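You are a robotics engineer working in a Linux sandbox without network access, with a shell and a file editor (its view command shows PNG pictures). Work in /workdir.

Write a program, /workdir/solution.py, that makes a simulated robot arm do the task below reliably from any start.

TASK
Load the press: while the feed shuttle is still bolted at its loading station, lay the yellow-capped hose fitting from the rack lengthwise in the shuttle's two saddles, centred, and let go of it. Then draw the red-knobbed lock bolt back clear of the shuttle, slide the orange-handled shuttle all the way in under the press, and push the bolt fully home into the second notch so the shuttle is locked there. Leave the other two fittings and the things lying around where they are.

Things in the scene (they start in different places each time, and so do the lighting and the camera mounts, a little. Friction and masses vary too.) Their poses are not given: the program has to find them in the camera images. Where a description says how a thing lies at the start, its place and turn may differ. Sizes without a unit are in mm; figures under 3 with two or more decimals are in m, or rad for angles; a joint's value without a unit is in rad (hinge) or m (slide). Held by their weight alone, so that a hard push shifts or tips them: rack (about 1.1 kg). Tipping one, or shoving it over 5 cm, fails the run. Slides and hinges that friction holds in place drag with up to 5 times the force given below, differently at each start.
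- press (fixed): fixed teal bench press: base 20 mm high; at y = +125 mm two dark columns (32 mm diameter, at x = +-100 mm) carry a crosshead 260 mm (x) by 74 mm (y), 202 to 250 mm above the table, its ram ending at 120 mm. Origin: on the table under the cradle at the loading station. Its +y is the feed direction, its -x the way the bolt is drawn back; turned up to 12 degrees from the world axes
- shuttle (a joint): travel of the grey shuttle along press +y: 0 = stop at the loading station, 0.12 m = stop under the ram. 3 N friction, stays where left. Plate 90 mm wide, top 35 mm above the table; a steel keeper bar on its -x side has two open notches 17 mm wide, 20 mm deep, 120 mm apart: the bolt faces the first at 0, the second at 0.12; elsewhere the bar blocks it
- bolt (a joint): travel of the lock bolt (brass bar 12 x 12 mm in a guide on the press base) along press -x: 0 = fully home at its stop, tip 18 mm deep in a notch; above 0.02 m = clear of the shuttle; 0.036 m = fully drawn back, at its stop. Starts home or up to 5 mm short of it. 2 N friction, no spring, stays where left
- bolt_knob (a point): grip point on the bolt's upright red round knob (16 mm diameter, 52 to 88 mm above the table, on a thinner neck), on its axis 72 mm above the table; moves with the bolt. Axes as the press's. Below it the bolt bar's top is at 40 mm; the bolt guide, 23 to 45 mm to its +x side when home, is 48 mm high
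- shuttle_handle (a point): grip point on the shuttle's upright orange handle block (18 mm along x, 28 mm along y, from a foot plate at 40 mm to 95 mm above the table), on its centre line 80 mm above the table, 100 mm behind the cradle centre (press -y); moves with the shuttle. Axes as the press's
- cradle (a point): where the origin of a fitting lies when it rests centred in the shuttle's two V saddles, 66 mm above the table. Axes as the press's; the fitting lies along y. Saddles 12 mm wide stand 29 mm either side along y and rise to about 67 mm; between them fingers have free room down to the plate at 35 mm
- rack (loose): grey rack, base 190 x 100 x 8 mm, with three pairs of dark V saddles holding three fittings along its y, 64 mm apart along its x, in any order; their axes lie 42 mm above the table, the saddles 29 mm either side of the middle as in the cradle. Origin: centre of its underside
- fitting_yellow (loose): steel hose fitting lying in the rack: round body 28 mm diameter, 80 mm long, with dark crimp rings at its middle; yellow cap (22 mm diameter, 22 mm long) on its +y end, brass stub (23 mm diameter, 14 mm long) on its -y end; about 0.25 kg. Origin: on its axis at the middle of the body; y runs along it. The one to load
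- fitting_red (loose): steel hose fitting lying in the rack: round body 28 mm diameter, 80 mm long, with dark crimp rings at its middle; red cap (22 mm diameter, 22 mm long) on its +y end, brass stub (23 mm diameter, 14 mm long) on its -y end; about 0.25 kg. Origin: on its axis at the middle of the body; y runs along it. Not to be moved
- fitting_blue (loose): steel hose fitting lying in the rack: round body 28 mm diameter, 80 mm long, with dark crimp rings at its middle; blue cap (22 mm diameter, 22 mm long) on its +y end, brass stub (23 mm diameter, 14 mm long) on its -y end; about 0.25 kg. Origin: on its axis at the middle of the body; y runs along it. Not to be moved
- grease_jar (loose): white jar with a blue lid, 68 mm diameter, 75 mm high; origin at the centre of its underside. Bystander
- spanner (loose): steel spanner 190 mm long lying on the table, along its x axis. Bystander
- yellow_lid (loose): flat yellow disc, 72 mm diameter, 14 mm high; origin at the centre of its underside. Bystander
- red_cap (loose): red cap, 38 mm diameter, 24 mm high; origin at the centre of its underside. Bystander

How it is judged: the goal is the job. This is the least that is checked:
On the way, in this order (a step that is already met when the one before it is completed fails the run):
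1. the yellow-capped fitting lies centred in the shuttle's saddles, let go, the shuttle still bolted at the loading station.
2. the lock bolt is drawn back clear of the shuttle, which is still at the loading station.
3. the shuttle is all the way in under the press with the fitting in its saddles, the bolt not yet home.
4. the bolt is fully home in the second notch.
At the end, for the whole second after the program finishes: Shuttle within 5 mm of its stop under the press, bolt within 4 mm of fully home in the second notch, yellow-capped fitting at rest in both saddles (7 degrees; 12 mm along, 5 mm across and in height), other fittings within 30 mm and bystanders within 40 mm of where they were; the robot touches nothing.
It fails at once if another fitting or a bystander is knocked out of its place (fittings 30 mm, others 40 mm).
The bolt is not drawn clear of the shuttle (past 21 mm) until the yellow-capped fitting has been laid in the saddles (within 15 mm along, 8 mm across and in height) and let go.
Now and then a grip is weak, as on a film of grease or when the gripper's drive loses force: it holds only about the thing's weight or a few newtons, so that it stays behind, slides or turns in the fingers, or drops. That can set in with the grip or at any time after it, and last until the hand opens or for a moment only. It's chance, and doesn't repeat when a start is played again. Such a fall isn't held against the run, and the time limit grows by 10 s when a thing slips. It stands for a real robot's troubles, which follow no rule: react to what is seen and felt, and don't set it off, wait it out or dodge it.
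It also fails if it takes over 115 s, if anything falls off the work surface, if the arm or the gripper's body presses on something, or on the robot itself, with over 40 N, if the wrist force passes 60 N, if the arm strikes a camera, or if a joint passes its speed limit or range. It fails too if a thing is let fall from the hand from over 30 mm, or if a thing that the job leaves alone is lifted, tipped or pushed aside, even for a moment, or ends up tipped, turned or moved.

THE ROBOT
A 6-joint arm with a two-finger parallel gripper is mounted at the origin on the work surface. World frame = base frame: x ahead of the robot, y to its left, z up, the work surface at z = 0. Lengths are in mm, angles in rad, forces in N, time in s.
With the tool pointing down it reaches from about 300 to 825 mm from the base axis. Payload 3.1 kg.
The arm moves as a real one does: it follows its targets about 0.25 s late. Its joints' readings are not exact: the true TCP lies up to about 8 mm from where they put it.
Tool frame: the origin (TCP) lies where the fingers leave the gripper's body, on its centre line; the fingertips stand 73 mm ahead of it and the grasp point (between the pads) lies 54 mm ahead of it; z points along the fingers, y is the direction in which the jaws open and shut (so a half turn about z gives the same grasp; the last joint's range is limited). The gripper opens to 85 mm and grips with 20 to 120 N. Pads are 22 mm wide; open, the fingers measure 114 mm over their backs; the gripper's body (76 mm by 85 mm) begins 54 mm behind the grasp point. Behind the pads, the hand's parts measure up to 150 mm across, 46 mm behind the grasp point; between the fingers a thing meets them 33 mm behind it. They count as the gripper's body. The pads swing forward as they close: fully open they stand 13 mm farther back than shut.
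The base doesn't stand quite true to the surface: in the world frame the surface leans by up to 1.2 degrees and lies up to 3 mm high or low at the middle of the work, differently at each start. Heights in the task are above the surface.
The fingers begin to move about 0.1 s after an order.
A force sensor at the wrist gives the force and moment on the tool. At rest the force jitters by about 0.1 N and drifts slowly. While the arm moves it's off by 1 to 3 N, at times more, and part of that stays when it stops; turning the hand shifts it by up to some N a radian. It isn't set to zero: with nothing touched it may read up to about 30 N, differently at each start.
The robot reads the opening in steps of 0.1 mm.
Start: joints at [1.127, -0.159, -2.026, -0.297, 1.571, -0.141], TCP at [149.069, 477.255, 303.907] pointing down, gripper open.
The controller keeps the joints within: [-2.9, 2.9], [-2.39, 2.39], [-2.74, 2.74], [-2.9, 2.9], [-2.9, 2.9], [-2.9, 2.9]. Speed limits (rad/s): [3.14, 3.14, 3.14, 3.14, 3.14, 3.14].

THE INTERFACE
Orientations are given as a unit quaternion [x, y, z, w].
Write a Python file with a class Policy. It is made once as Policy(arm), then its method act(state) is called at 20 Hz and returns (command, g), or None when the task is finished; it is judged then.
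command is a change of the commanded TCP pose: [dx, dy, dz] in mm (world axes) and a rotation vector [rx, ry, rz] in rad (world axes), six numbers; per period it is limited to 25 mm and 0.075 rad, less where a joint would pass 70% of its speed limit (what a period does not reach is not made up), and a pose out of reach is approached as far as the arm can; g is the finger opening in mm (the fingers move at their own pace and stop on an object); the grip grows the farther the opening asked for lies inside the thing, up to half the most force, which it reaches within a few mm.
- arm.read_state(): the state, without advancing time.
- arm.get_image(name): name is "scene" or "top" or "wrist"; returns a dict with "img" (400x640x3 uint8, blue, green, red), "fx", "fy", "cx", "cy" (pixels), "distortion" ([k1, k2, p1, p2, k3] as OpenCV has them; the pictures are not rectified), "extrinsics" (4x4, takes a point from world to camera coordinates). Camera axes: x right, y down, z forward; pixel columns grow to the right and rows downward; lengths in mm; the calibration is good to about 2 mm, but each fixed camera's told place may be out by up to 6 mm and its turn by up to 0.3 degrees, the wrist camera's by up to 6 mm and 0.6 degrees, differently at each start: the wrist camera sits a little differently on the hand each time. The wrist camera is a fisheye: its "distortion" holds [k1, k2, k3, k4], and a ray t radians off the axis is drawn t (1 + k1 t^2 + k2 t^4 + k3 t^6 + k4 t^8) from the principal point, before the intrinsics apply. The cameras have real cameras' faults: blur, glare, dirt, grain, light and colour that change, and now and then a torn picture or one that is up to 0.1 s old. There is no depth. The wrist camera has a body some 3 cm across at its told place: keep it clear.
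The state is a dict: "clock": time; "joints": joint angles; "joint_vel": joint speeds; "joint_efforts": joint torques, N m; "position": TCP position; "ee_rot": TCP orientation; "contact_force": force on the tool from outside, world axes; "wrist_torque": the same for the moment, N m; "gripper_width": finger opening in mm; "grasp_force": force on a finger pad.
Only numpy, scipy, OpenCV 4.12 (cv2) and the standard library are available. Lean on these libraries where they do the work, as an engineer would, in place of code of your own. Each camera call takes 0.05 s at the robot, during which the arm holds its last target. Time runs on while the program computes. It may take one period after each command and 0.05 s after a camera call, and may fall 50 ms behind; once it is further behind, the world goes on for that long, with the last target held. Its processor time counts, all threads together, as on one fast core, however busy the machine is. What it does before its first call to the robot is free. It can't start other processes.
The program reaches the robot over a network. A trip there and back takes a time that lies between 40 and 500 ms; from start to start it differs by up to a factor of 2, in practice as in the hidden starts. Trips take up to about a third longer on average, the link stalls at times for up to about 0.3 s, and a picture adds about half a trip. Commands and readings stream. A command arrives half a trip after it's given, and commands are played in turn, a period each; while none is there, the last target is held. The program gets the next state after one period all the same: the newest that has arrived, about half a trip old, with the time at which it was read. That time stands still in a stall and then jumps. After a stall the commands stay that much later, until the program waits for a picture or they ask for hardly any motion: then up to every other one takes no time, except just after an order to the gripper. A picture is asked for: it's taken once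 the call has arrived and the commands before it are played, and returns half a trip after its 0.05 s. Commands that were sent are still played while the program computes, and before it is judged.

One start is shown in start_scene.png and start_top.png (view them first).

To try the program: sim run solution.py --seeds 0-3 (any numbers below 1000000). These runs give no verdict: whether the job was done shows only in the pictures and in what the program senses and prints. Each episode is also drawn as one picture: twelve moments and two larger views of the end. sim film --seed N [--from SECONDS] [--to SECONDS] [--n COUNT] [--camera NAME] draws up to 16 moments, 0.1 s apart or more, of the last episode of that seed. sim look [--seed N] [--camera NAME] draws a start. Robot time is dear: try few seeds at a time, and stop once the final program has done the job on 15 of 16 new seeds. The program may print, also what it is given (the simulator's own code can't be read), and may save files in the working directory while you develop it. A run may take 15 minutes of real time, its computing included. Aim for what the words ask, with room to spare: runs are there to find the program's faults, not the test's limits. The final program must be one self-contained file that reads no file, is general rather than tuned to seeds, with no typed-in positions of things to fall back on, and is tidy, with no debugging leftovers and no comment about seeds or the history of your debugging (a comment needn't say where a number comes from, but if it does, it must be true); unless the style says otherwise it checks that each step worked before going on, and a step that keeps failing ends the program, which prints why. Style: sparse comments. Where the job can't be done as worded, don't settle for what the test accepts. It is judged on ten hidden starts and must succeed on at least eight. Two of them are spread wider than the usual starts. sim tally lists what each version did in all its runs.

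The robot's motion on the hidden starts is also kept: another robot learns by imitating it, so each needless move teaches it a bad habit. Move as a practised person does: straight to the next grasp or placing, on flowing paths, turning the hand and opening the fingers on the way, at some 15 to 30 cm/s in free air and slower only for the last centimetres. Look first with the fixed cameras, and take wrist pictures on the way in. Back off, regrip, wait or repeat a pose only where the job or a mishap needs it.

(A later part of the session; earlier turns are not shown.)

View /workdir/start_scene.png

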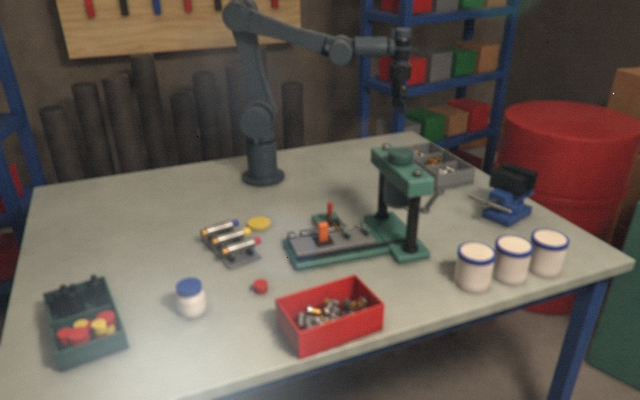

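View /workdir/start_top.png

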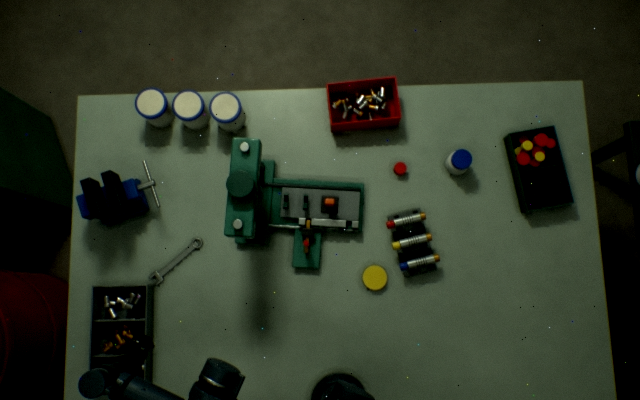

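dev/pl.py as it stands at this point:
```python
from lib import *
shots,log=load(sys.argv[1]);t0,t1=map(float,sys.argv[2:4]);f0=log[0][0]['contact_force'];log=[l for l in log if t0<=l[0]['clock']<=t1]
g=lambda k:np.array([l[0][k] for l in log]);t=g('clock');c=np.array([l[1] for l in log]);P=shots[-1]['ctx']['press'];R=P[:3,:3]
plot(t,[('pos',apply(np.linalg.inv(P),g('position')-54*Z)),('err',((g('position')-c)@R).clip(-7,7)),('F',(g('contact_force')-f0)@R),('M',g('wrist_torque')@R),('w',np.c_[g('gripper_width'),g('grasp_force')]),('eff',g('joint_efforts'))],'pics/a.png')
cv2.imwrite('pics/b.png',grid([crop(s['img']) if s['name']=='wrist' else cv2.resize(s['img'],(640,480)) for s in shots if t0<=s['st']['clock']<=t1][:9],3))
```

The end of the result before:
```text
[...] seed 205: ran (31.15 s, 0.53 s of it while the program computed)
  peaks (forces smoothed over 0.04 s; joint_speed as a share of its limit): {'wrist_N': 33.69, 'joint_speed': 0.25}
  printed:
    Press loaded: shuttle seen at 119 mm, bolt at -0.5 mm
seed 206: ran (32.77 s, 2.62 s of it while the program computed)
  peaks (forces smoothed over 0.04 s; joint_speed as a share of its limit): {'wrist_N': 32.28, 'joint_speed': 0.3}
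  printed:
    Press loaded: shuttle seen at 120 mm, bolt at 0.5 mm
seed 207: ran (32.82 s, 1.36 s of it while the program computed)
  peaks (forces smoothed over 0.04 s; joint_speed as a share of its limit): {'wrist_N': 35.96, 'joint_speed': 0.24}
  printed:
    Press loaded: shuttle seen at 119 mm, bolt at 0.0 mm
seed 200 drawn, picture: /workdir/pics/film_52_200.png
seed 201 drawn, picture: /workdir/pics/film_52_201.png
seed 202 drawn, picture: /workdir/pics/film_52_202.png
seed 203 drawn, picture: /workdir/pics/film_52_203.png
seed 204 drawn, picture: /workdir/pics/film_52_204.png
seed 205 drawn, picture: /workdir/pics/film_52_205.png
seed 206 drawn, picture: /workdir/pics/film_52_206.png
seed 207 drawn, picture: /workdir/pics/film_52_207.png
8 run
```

```bash
cd /workdir; sim run solution.py --seeds 208-215 | grep -v drawn; sim film --seed 200 --from 35.7 --n 1 --camera scene; python3 - <<'E'
import cv2,glob,numpy as np
ims=[]
for s in range(200,216):
    a=cv2.imread(glob.glob(f'pics/film_*_{s}.png')[0]);b=cv2.resize(a[760:980,750:1110],None,fx=1.5,fy=1.5,interpolation=cv2.INTER_CUBIC);b=((b/np.percentile(b,99)).clip(0,1)**.8*255).astype('u1');cv2.putText(b,str(s),(5,320),0,.8,(255,0,255),2);ims.append(b)
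cv2.imwrite('pics/a.png',np.vstack([np.hstack(ims[i:i+4]) for i in range(0,16,4)]))
E
ls -t pics | head -3
```

View /workdir/pics/a.png

```text
seed 208: ran (31.75 s, 0.35 s of it while the program computed)
  peaks (forces smoothed over 0.04 s; joint_speed as a share of its limit): {'wrist_N': 32.48, 'joint_speed': 0.23}
  printed:
    Press loaded: shuttle seen at 118 mm, bolt at 0.0 mm
seed 209: ran (34.99 s, 0.97 s of it while the program computed)
  peaks (forces smoothed over 0.04 s; joint_speed as a share of its limit): {'wrist_N': 34.88, 'joint_speed': 0.26}
  printed:
    Press loaded: shuttle seen at 119 mm, bolt at -1.5 mm
seed 210: ran (33.41 s, 2.02 s of it while the program computed)
  peaks (forces smoothed over 0.04 s; joint_speed as a share of its limit): {'wrist_N': 37.61, 'joint_speed': 0.25}
  printed:
    Press loaded: shuttle seen at 119 mm, bolt at -1.0 mm
seed 211: ran (30.63 s, 0.47 s of it while the program computed)
  peaks (forces smoothed over 0.04 s; joint_speed as a share of its limit): {'wrist_N': 29.49, 'joint_speed': 0.25}
  printed:
    Press loaded: shuttle seen at 117 mm, bolt at -0.5 mm
seed 212: ran (30.07 s, 0.82 s of it while the program computed)
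  peaks (forces smoothed over 0.04 s; joint_speed as a share of its limit): {'wrist_N': 34.7, 'joint_speed': 0.24}
  printed:
    Press loaded: shuttle seen at 119 mm, bolt at 0.5 mm
seed 213: ran (29.97 s, 2.02 s of it while the program computed)
  peaks (forces smoothed over 0.04 s; joint_speed as a share of its limit): {'wrist_N': 31.76, 'joint_speed': 0.26}
  printed:
    Press loaded: shuttle seen at 118 mm, bolt at 0.5 mm
seed 214: ran (30.14 s, 0.4 s of it while the program computed)
  peaks (forces smoothed over 0.04 s; joint_speed as a share of its limit): {'wrist_N': 34.94, 'joint_speed': 0.24}
  printed:
    Press loaded: shuttle seen at 119 mm, bolt at 0.0 mm
seed 215: ran (32.04 s, 1.86 s of it while the program computed)
  peaks (forces smoothed over 0.04 s; joint_speed as a share of its limit): {'wrist_N': 28.2, 'joint_speed': 0.27}
  printed:
    Press loaded: shuttle seen at 118 mm, bolt at -0.5 mm
8 run
picture: /workdir/pics/part_1_200.png
a.png
part_1_200.png
film_60_215.png
```

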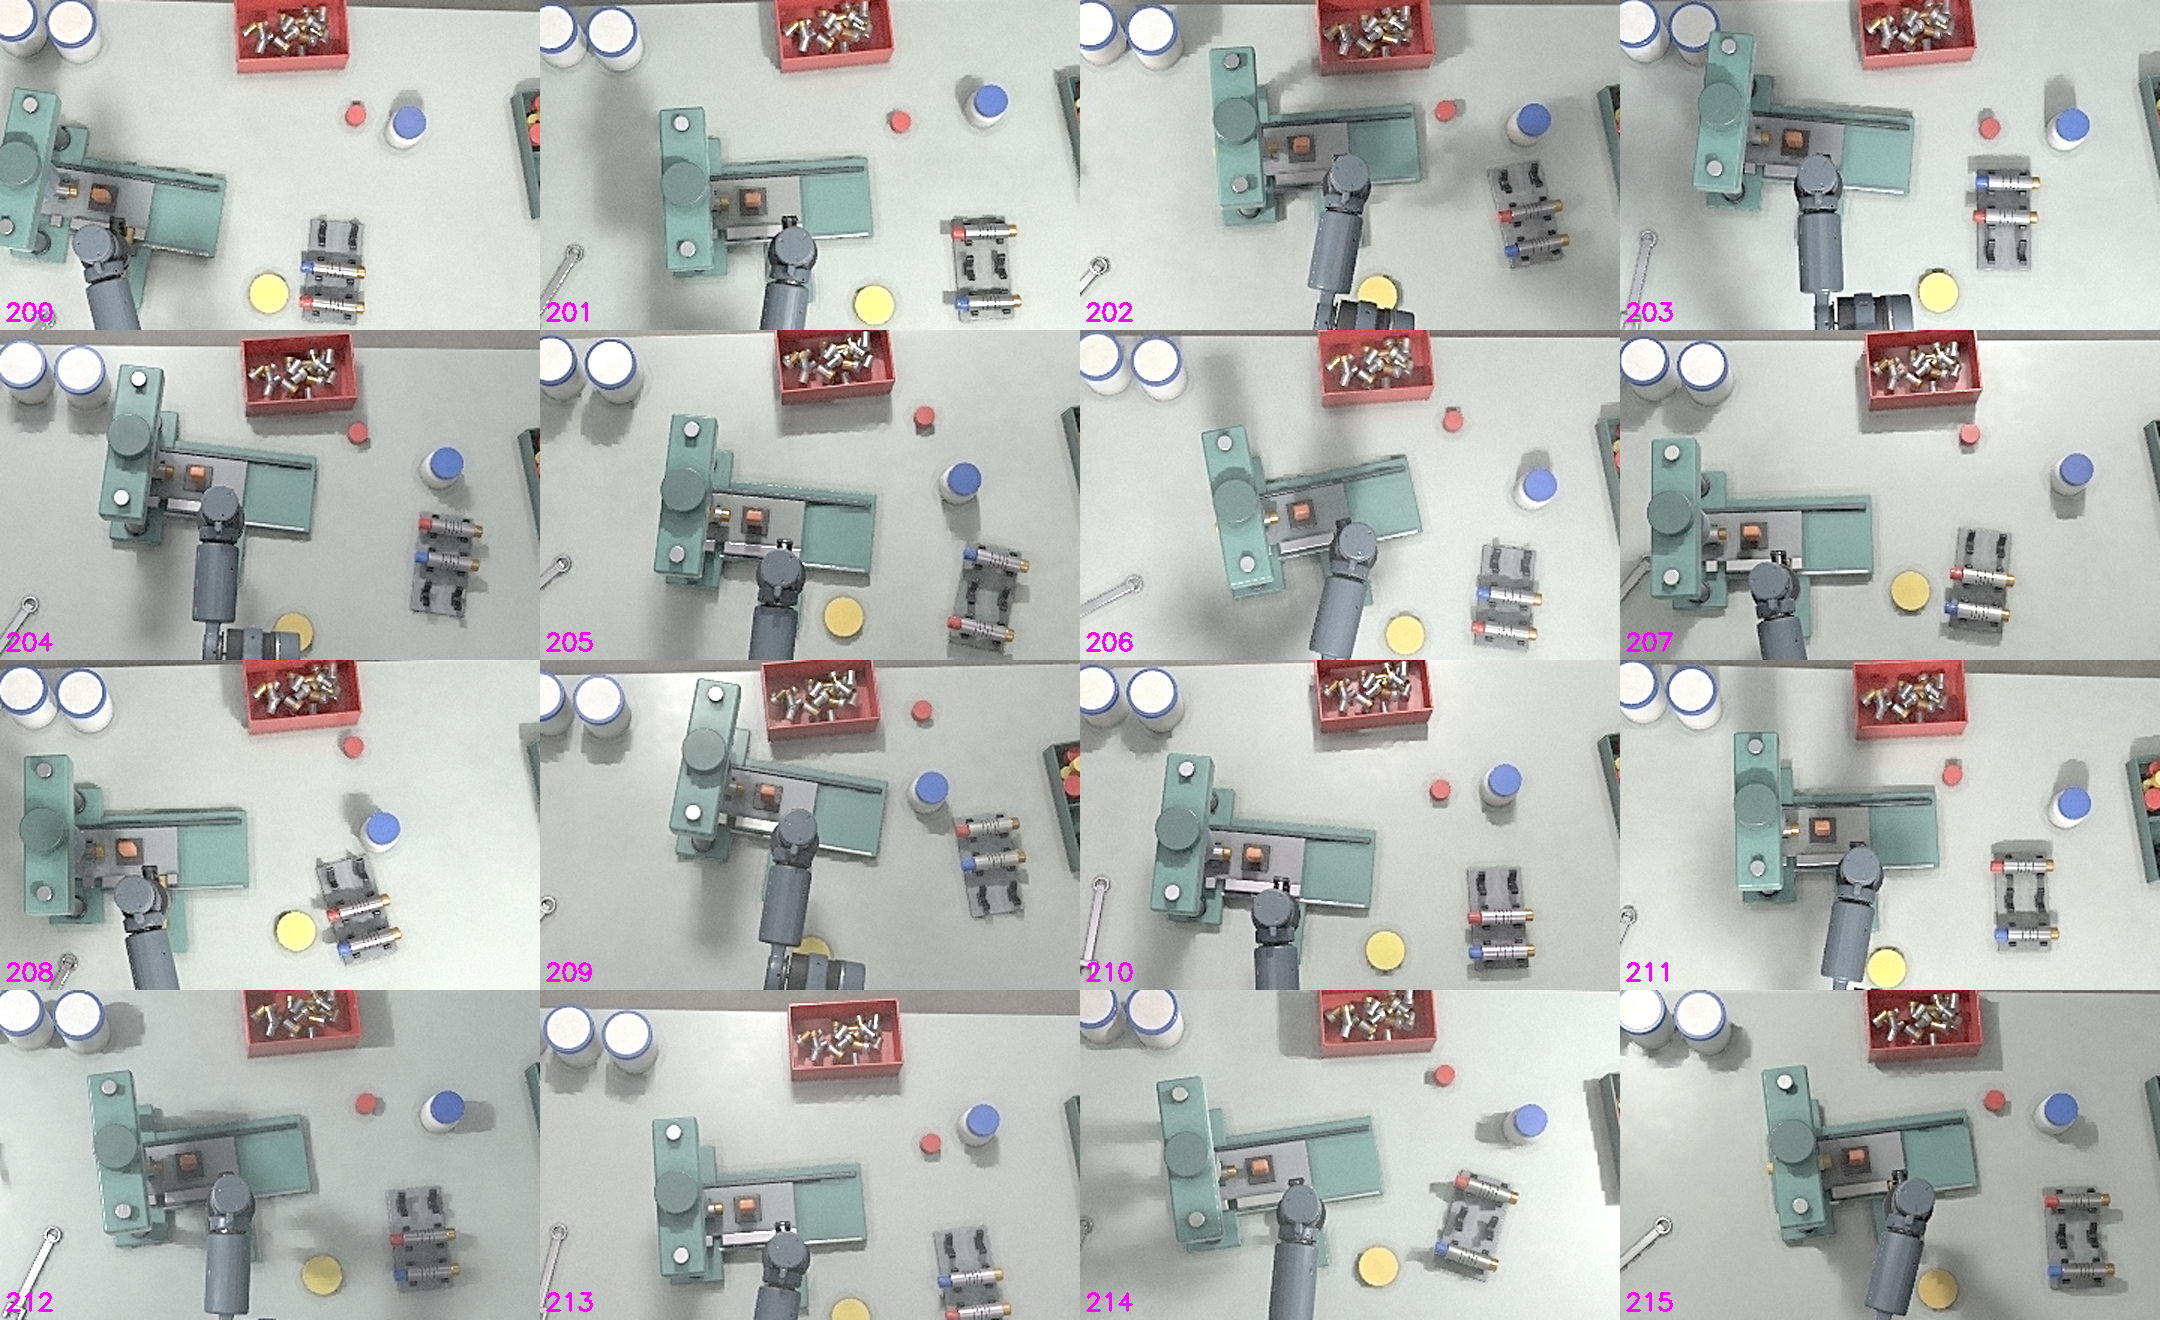

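```bash
cd /workdir; python3 - <<'E'
import cv2,glob,numpy as np,re,ast
ims=[]
for s in range(200,216):
    a=cv2.imread(glob.glob(f'pics/film_*_{s}.png')[0]);b=cv2.resize(a[870:945,230:350],None,fx=4,fy=4,interpolation=cv2.INTER_CUBIC);b=((b/np.percentile(b,99)).clip(0,1)**.8*255).astype('u1');cv2.putText(b,str(s),(400,25),0,.8,(255,0,255),2);ims.append(b)
cv2.imwrite('pics/a.png',np.vstack([np.hstack(ims[i:i+4]) for i in range(0,16,4)]))
t=open('solution.py').read()
print([n for n in re.findall(r'def (\w+)',t)+re.findall(r'^([A-Z_]+) =',t,re.M) if len(re.findall(r'\b'+n+r'\b',t))<2],len(t.splitlines()))
E
grep -nE '#|open\(|print|^import|^from' solution.py; sim tally
```

View /workdir/pics/a.png

```text
['act'] 946
5:import itertools
7:import cv2
8:import numpy as np
9:from scipy.spatial.transform import Rotation
16:# The hand frame lies at the grasp point: jaws along x, z up, the camera on its -y side.
20:BASE_GIVE = 2.2e-6  # rad per N mm about the base axis
22:# Rough surface colours, BGR.
73:# Models: lists of (bounds, cylinder axis or None, colour). Sizes not given are read from pictures.
487:            print(f"Stopped: {failure}")
498:        print(f"Press loaded: shuttle seen at {self.shuttle:.0f} mm, bolt at {self.bolt:.1f} mm")
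500:    # Seeing
633:            # The stub is the redder end.
665:            # Lowest centre of mass, but level where it may be balanced on an edge.
687:    # Moving
759:            # The arm is soft about its base: meet the drag by turning the target ahead about it.
771:    # The job
789:        # Pass outside the arm's inner reach, and over the crosshead if that is near.
865:        # Creep from higher up the less sure it is where the fitting sits between the pads.
880:        print("The fitting got away: looking for it")
917:            # Gripping a little behind the knob keeps the jaws from forcing the bolt against its stop.
927:        # Pushed with the fingertips: clamped to the handle, the arm binds sideways in the guide.
version 1, dev/probe0.py: 12 runs, on seeds 0-11; peak wrist force 1 N, highest fall 0 mm, largest shift of a thing to be left alone 0 mm
version 2, dev/survey.py: 4 runs, on seeds 3-6; peak wrist force 60 N, highest fall 0 mm, largest shift of a thing to be left alone 0 mm
version 3, dev/logged.py: 2 runs, on seeds 0-1; peak wrist force 29 N, highest fall 0 mm, largest shift of a thing to be left alone 0 mm
version 4, dev/logged.py: 2 runs, on seeds 0-1; peak wrist force 47 N, highest fall 14 mm, largest shift of a thing to be left alone 0 mm
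version 5, dev/logged.py: 4 runs, on seeds 0-3; peak wrist force 50 N, highest fall 0 mm, largest shift of a thing to be left alone 1 mm
version 6, dev/logged.py: 4 runs, on seeds 2,4-6; peak wrist force 56 N, highest fall 0 mm, largest shift of a thing to be left alone 0 mm
version 7, dev/logged.py: 4 runs, on seeds 7-10; peak wrist force 61 N, highest fall 90 mm, largest shift of a thing to be left alone 1 mm
version 8, dev/logged.py: 2 runs, on seeds 8-9; peak wrist force 62 N, highest fall 101 mm, largest shift of a thing to be left alone 1 mm
version 9, dev/logged.py: 2 runs, on seeds 8-9; peak wrist force 31 N, highest fall 79 mm, largest shift of a thing to be left alone 1 mm
version 10, dev/logged.py: 8 runs, on seeds 100-107; peak wrist force 33 N, highest fall 0 mm, largest shift of a thing to be left alone 2 mm
version 11, solution.py as it stands: 16 runs, on seeds 200-215; peak wrist force 38 N, highest fall 0 mm, largest shift of a thing to be left alone 4 mm
```

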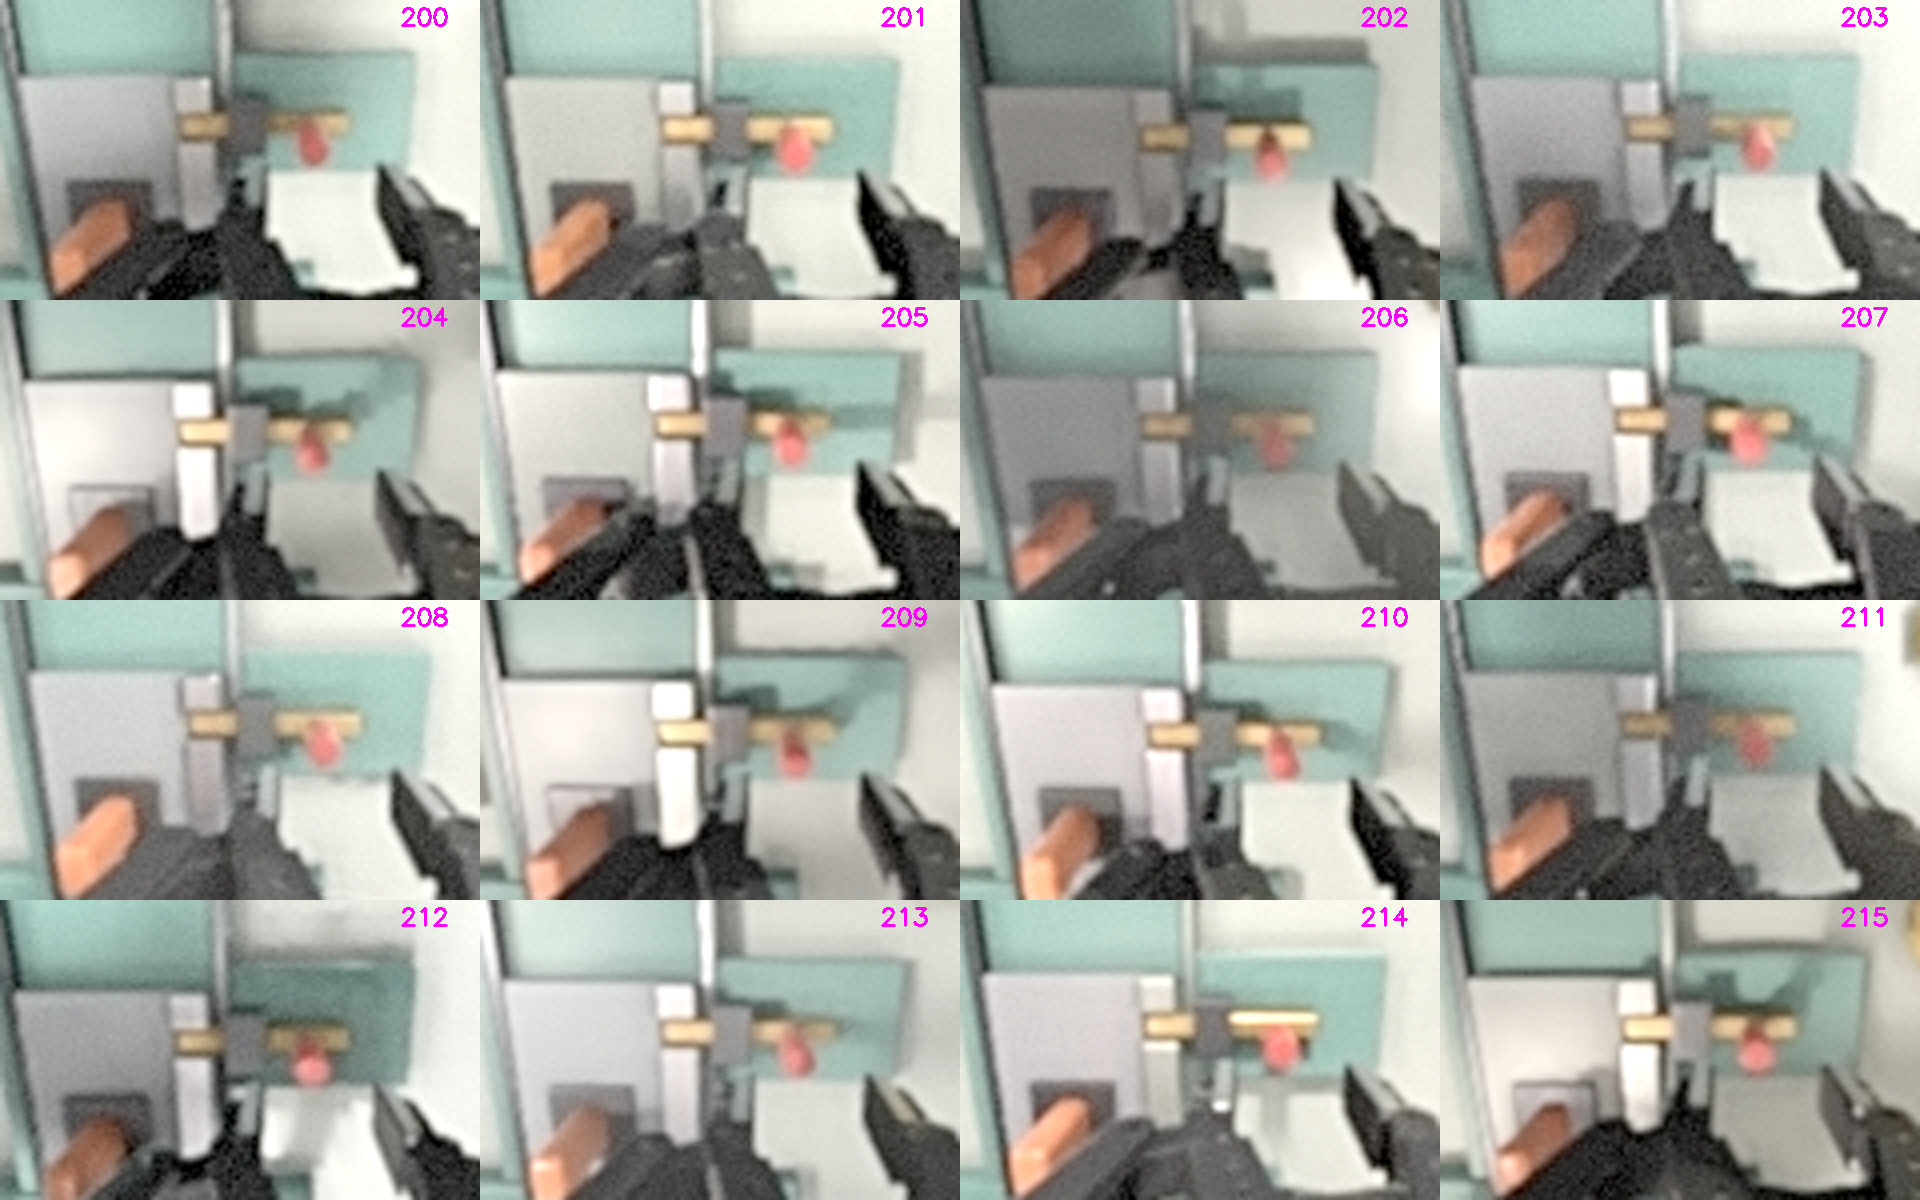

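```bash
cd /workdir; for s in $(seq 200 215); do sim film --seed $s --from 0.5 --to 28 --n 2 --camera top; done > /tmp/f.txt; python3 - <<'E'
import cv2,numpy as np
ims=[]
for l in open('/tmp/f.txt'):
    if 'picture' not in l: print(l);continue
    f=l.split()[-1];a=cv2.imread(f);w=a.shape[1]//2;d=cv2.absdiff(a[:,:w],a[:,w:]);h=len(d)
    d=cv2.resize(cv2.convertScaleAbs(d[int(.25*h):int(.75*h),int(.5*w):int(.9*w)],alpha=4),(400,380));cv2.putText(d,f[-7:-4],(5,25),0,.8,(255,0,255),2);ims.append(d)
print(a.shape);cv2.imwrite('pics/a.png',np.vstack([np.hstack(ims[i:i+4]) for i in range(0,16,4)]))
E
```

View /workdir/pics/a.png

```text
(450, 1200, 3)
```

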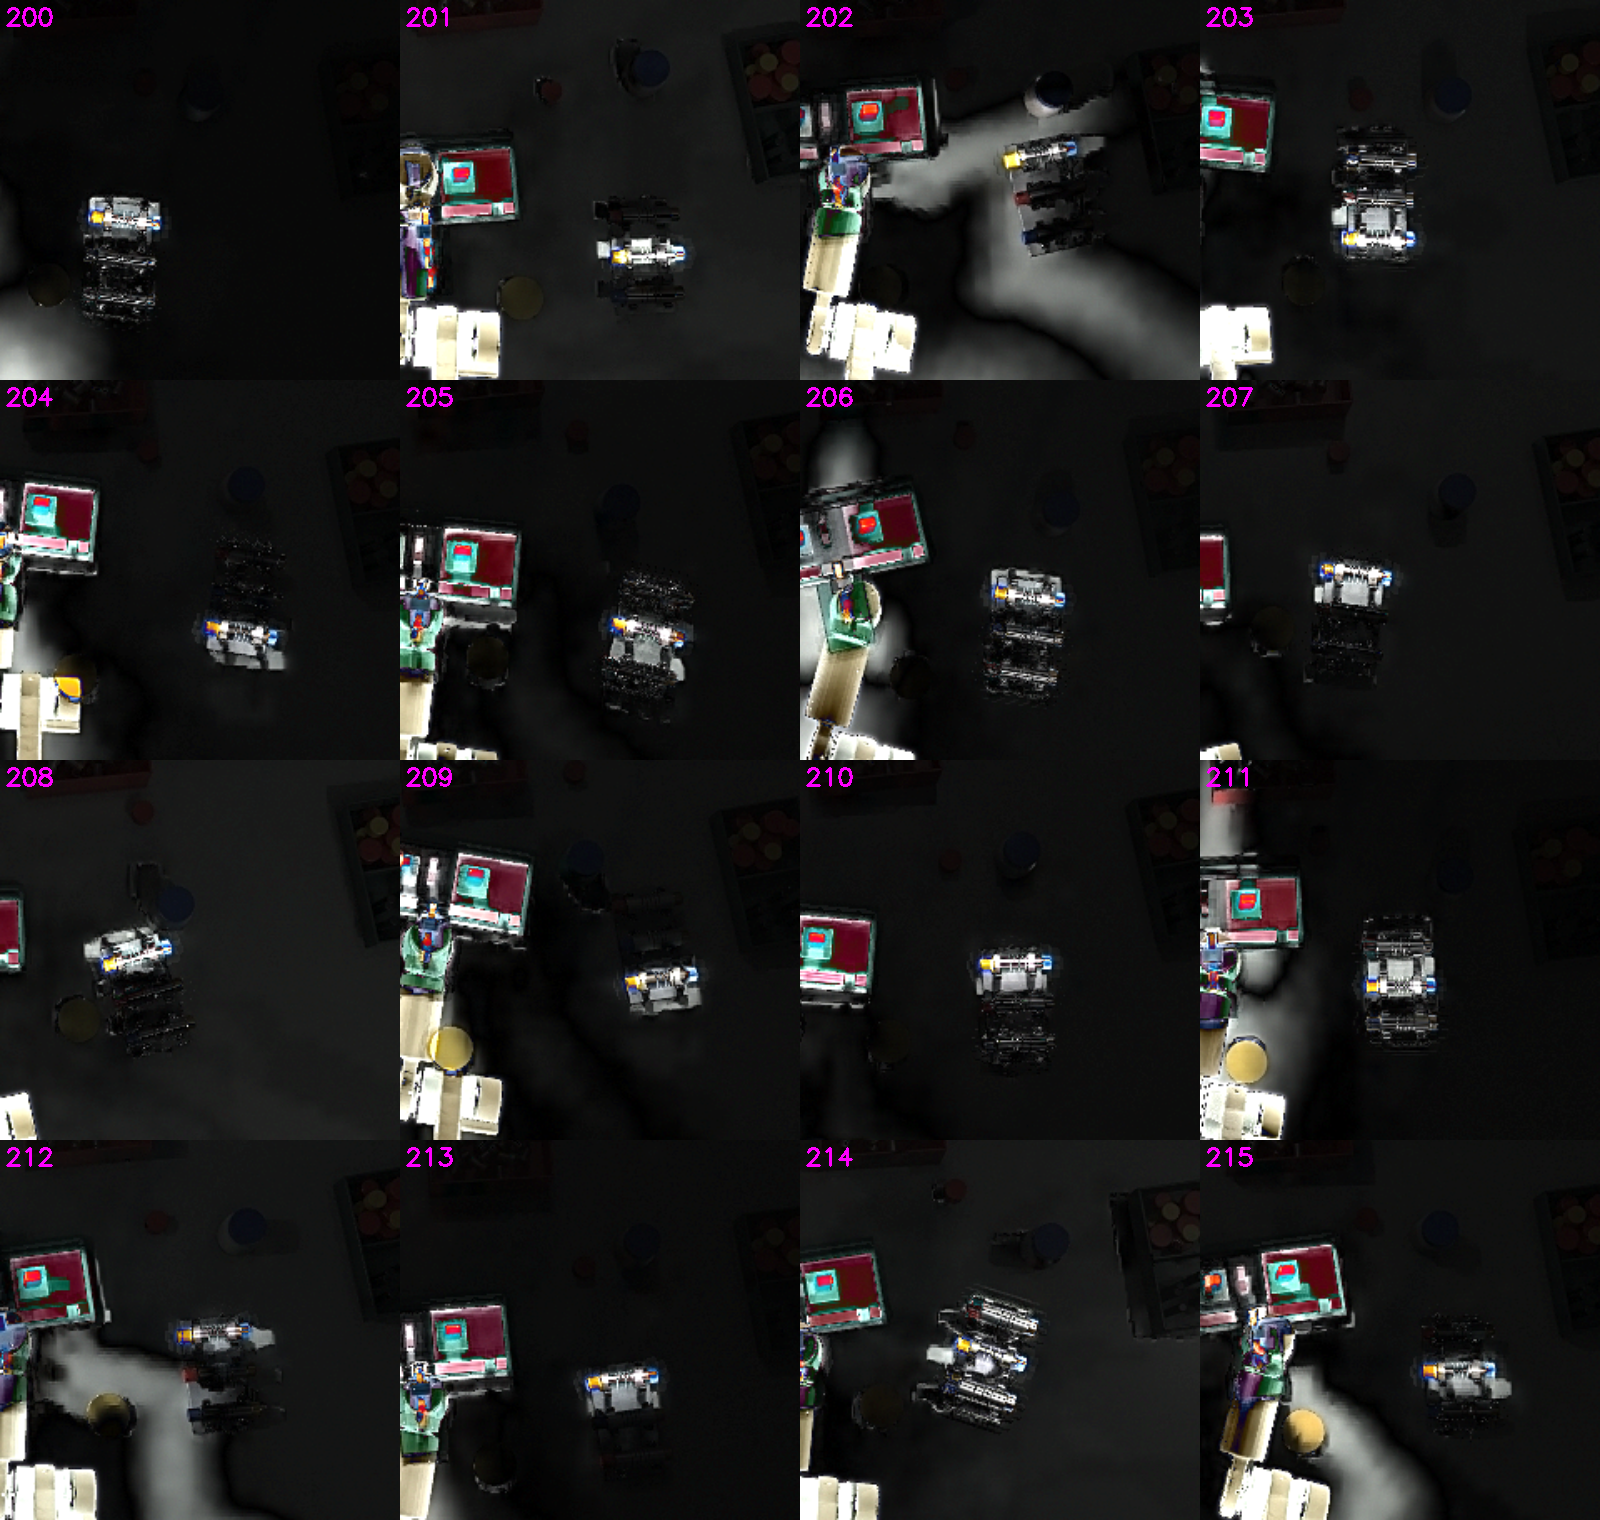

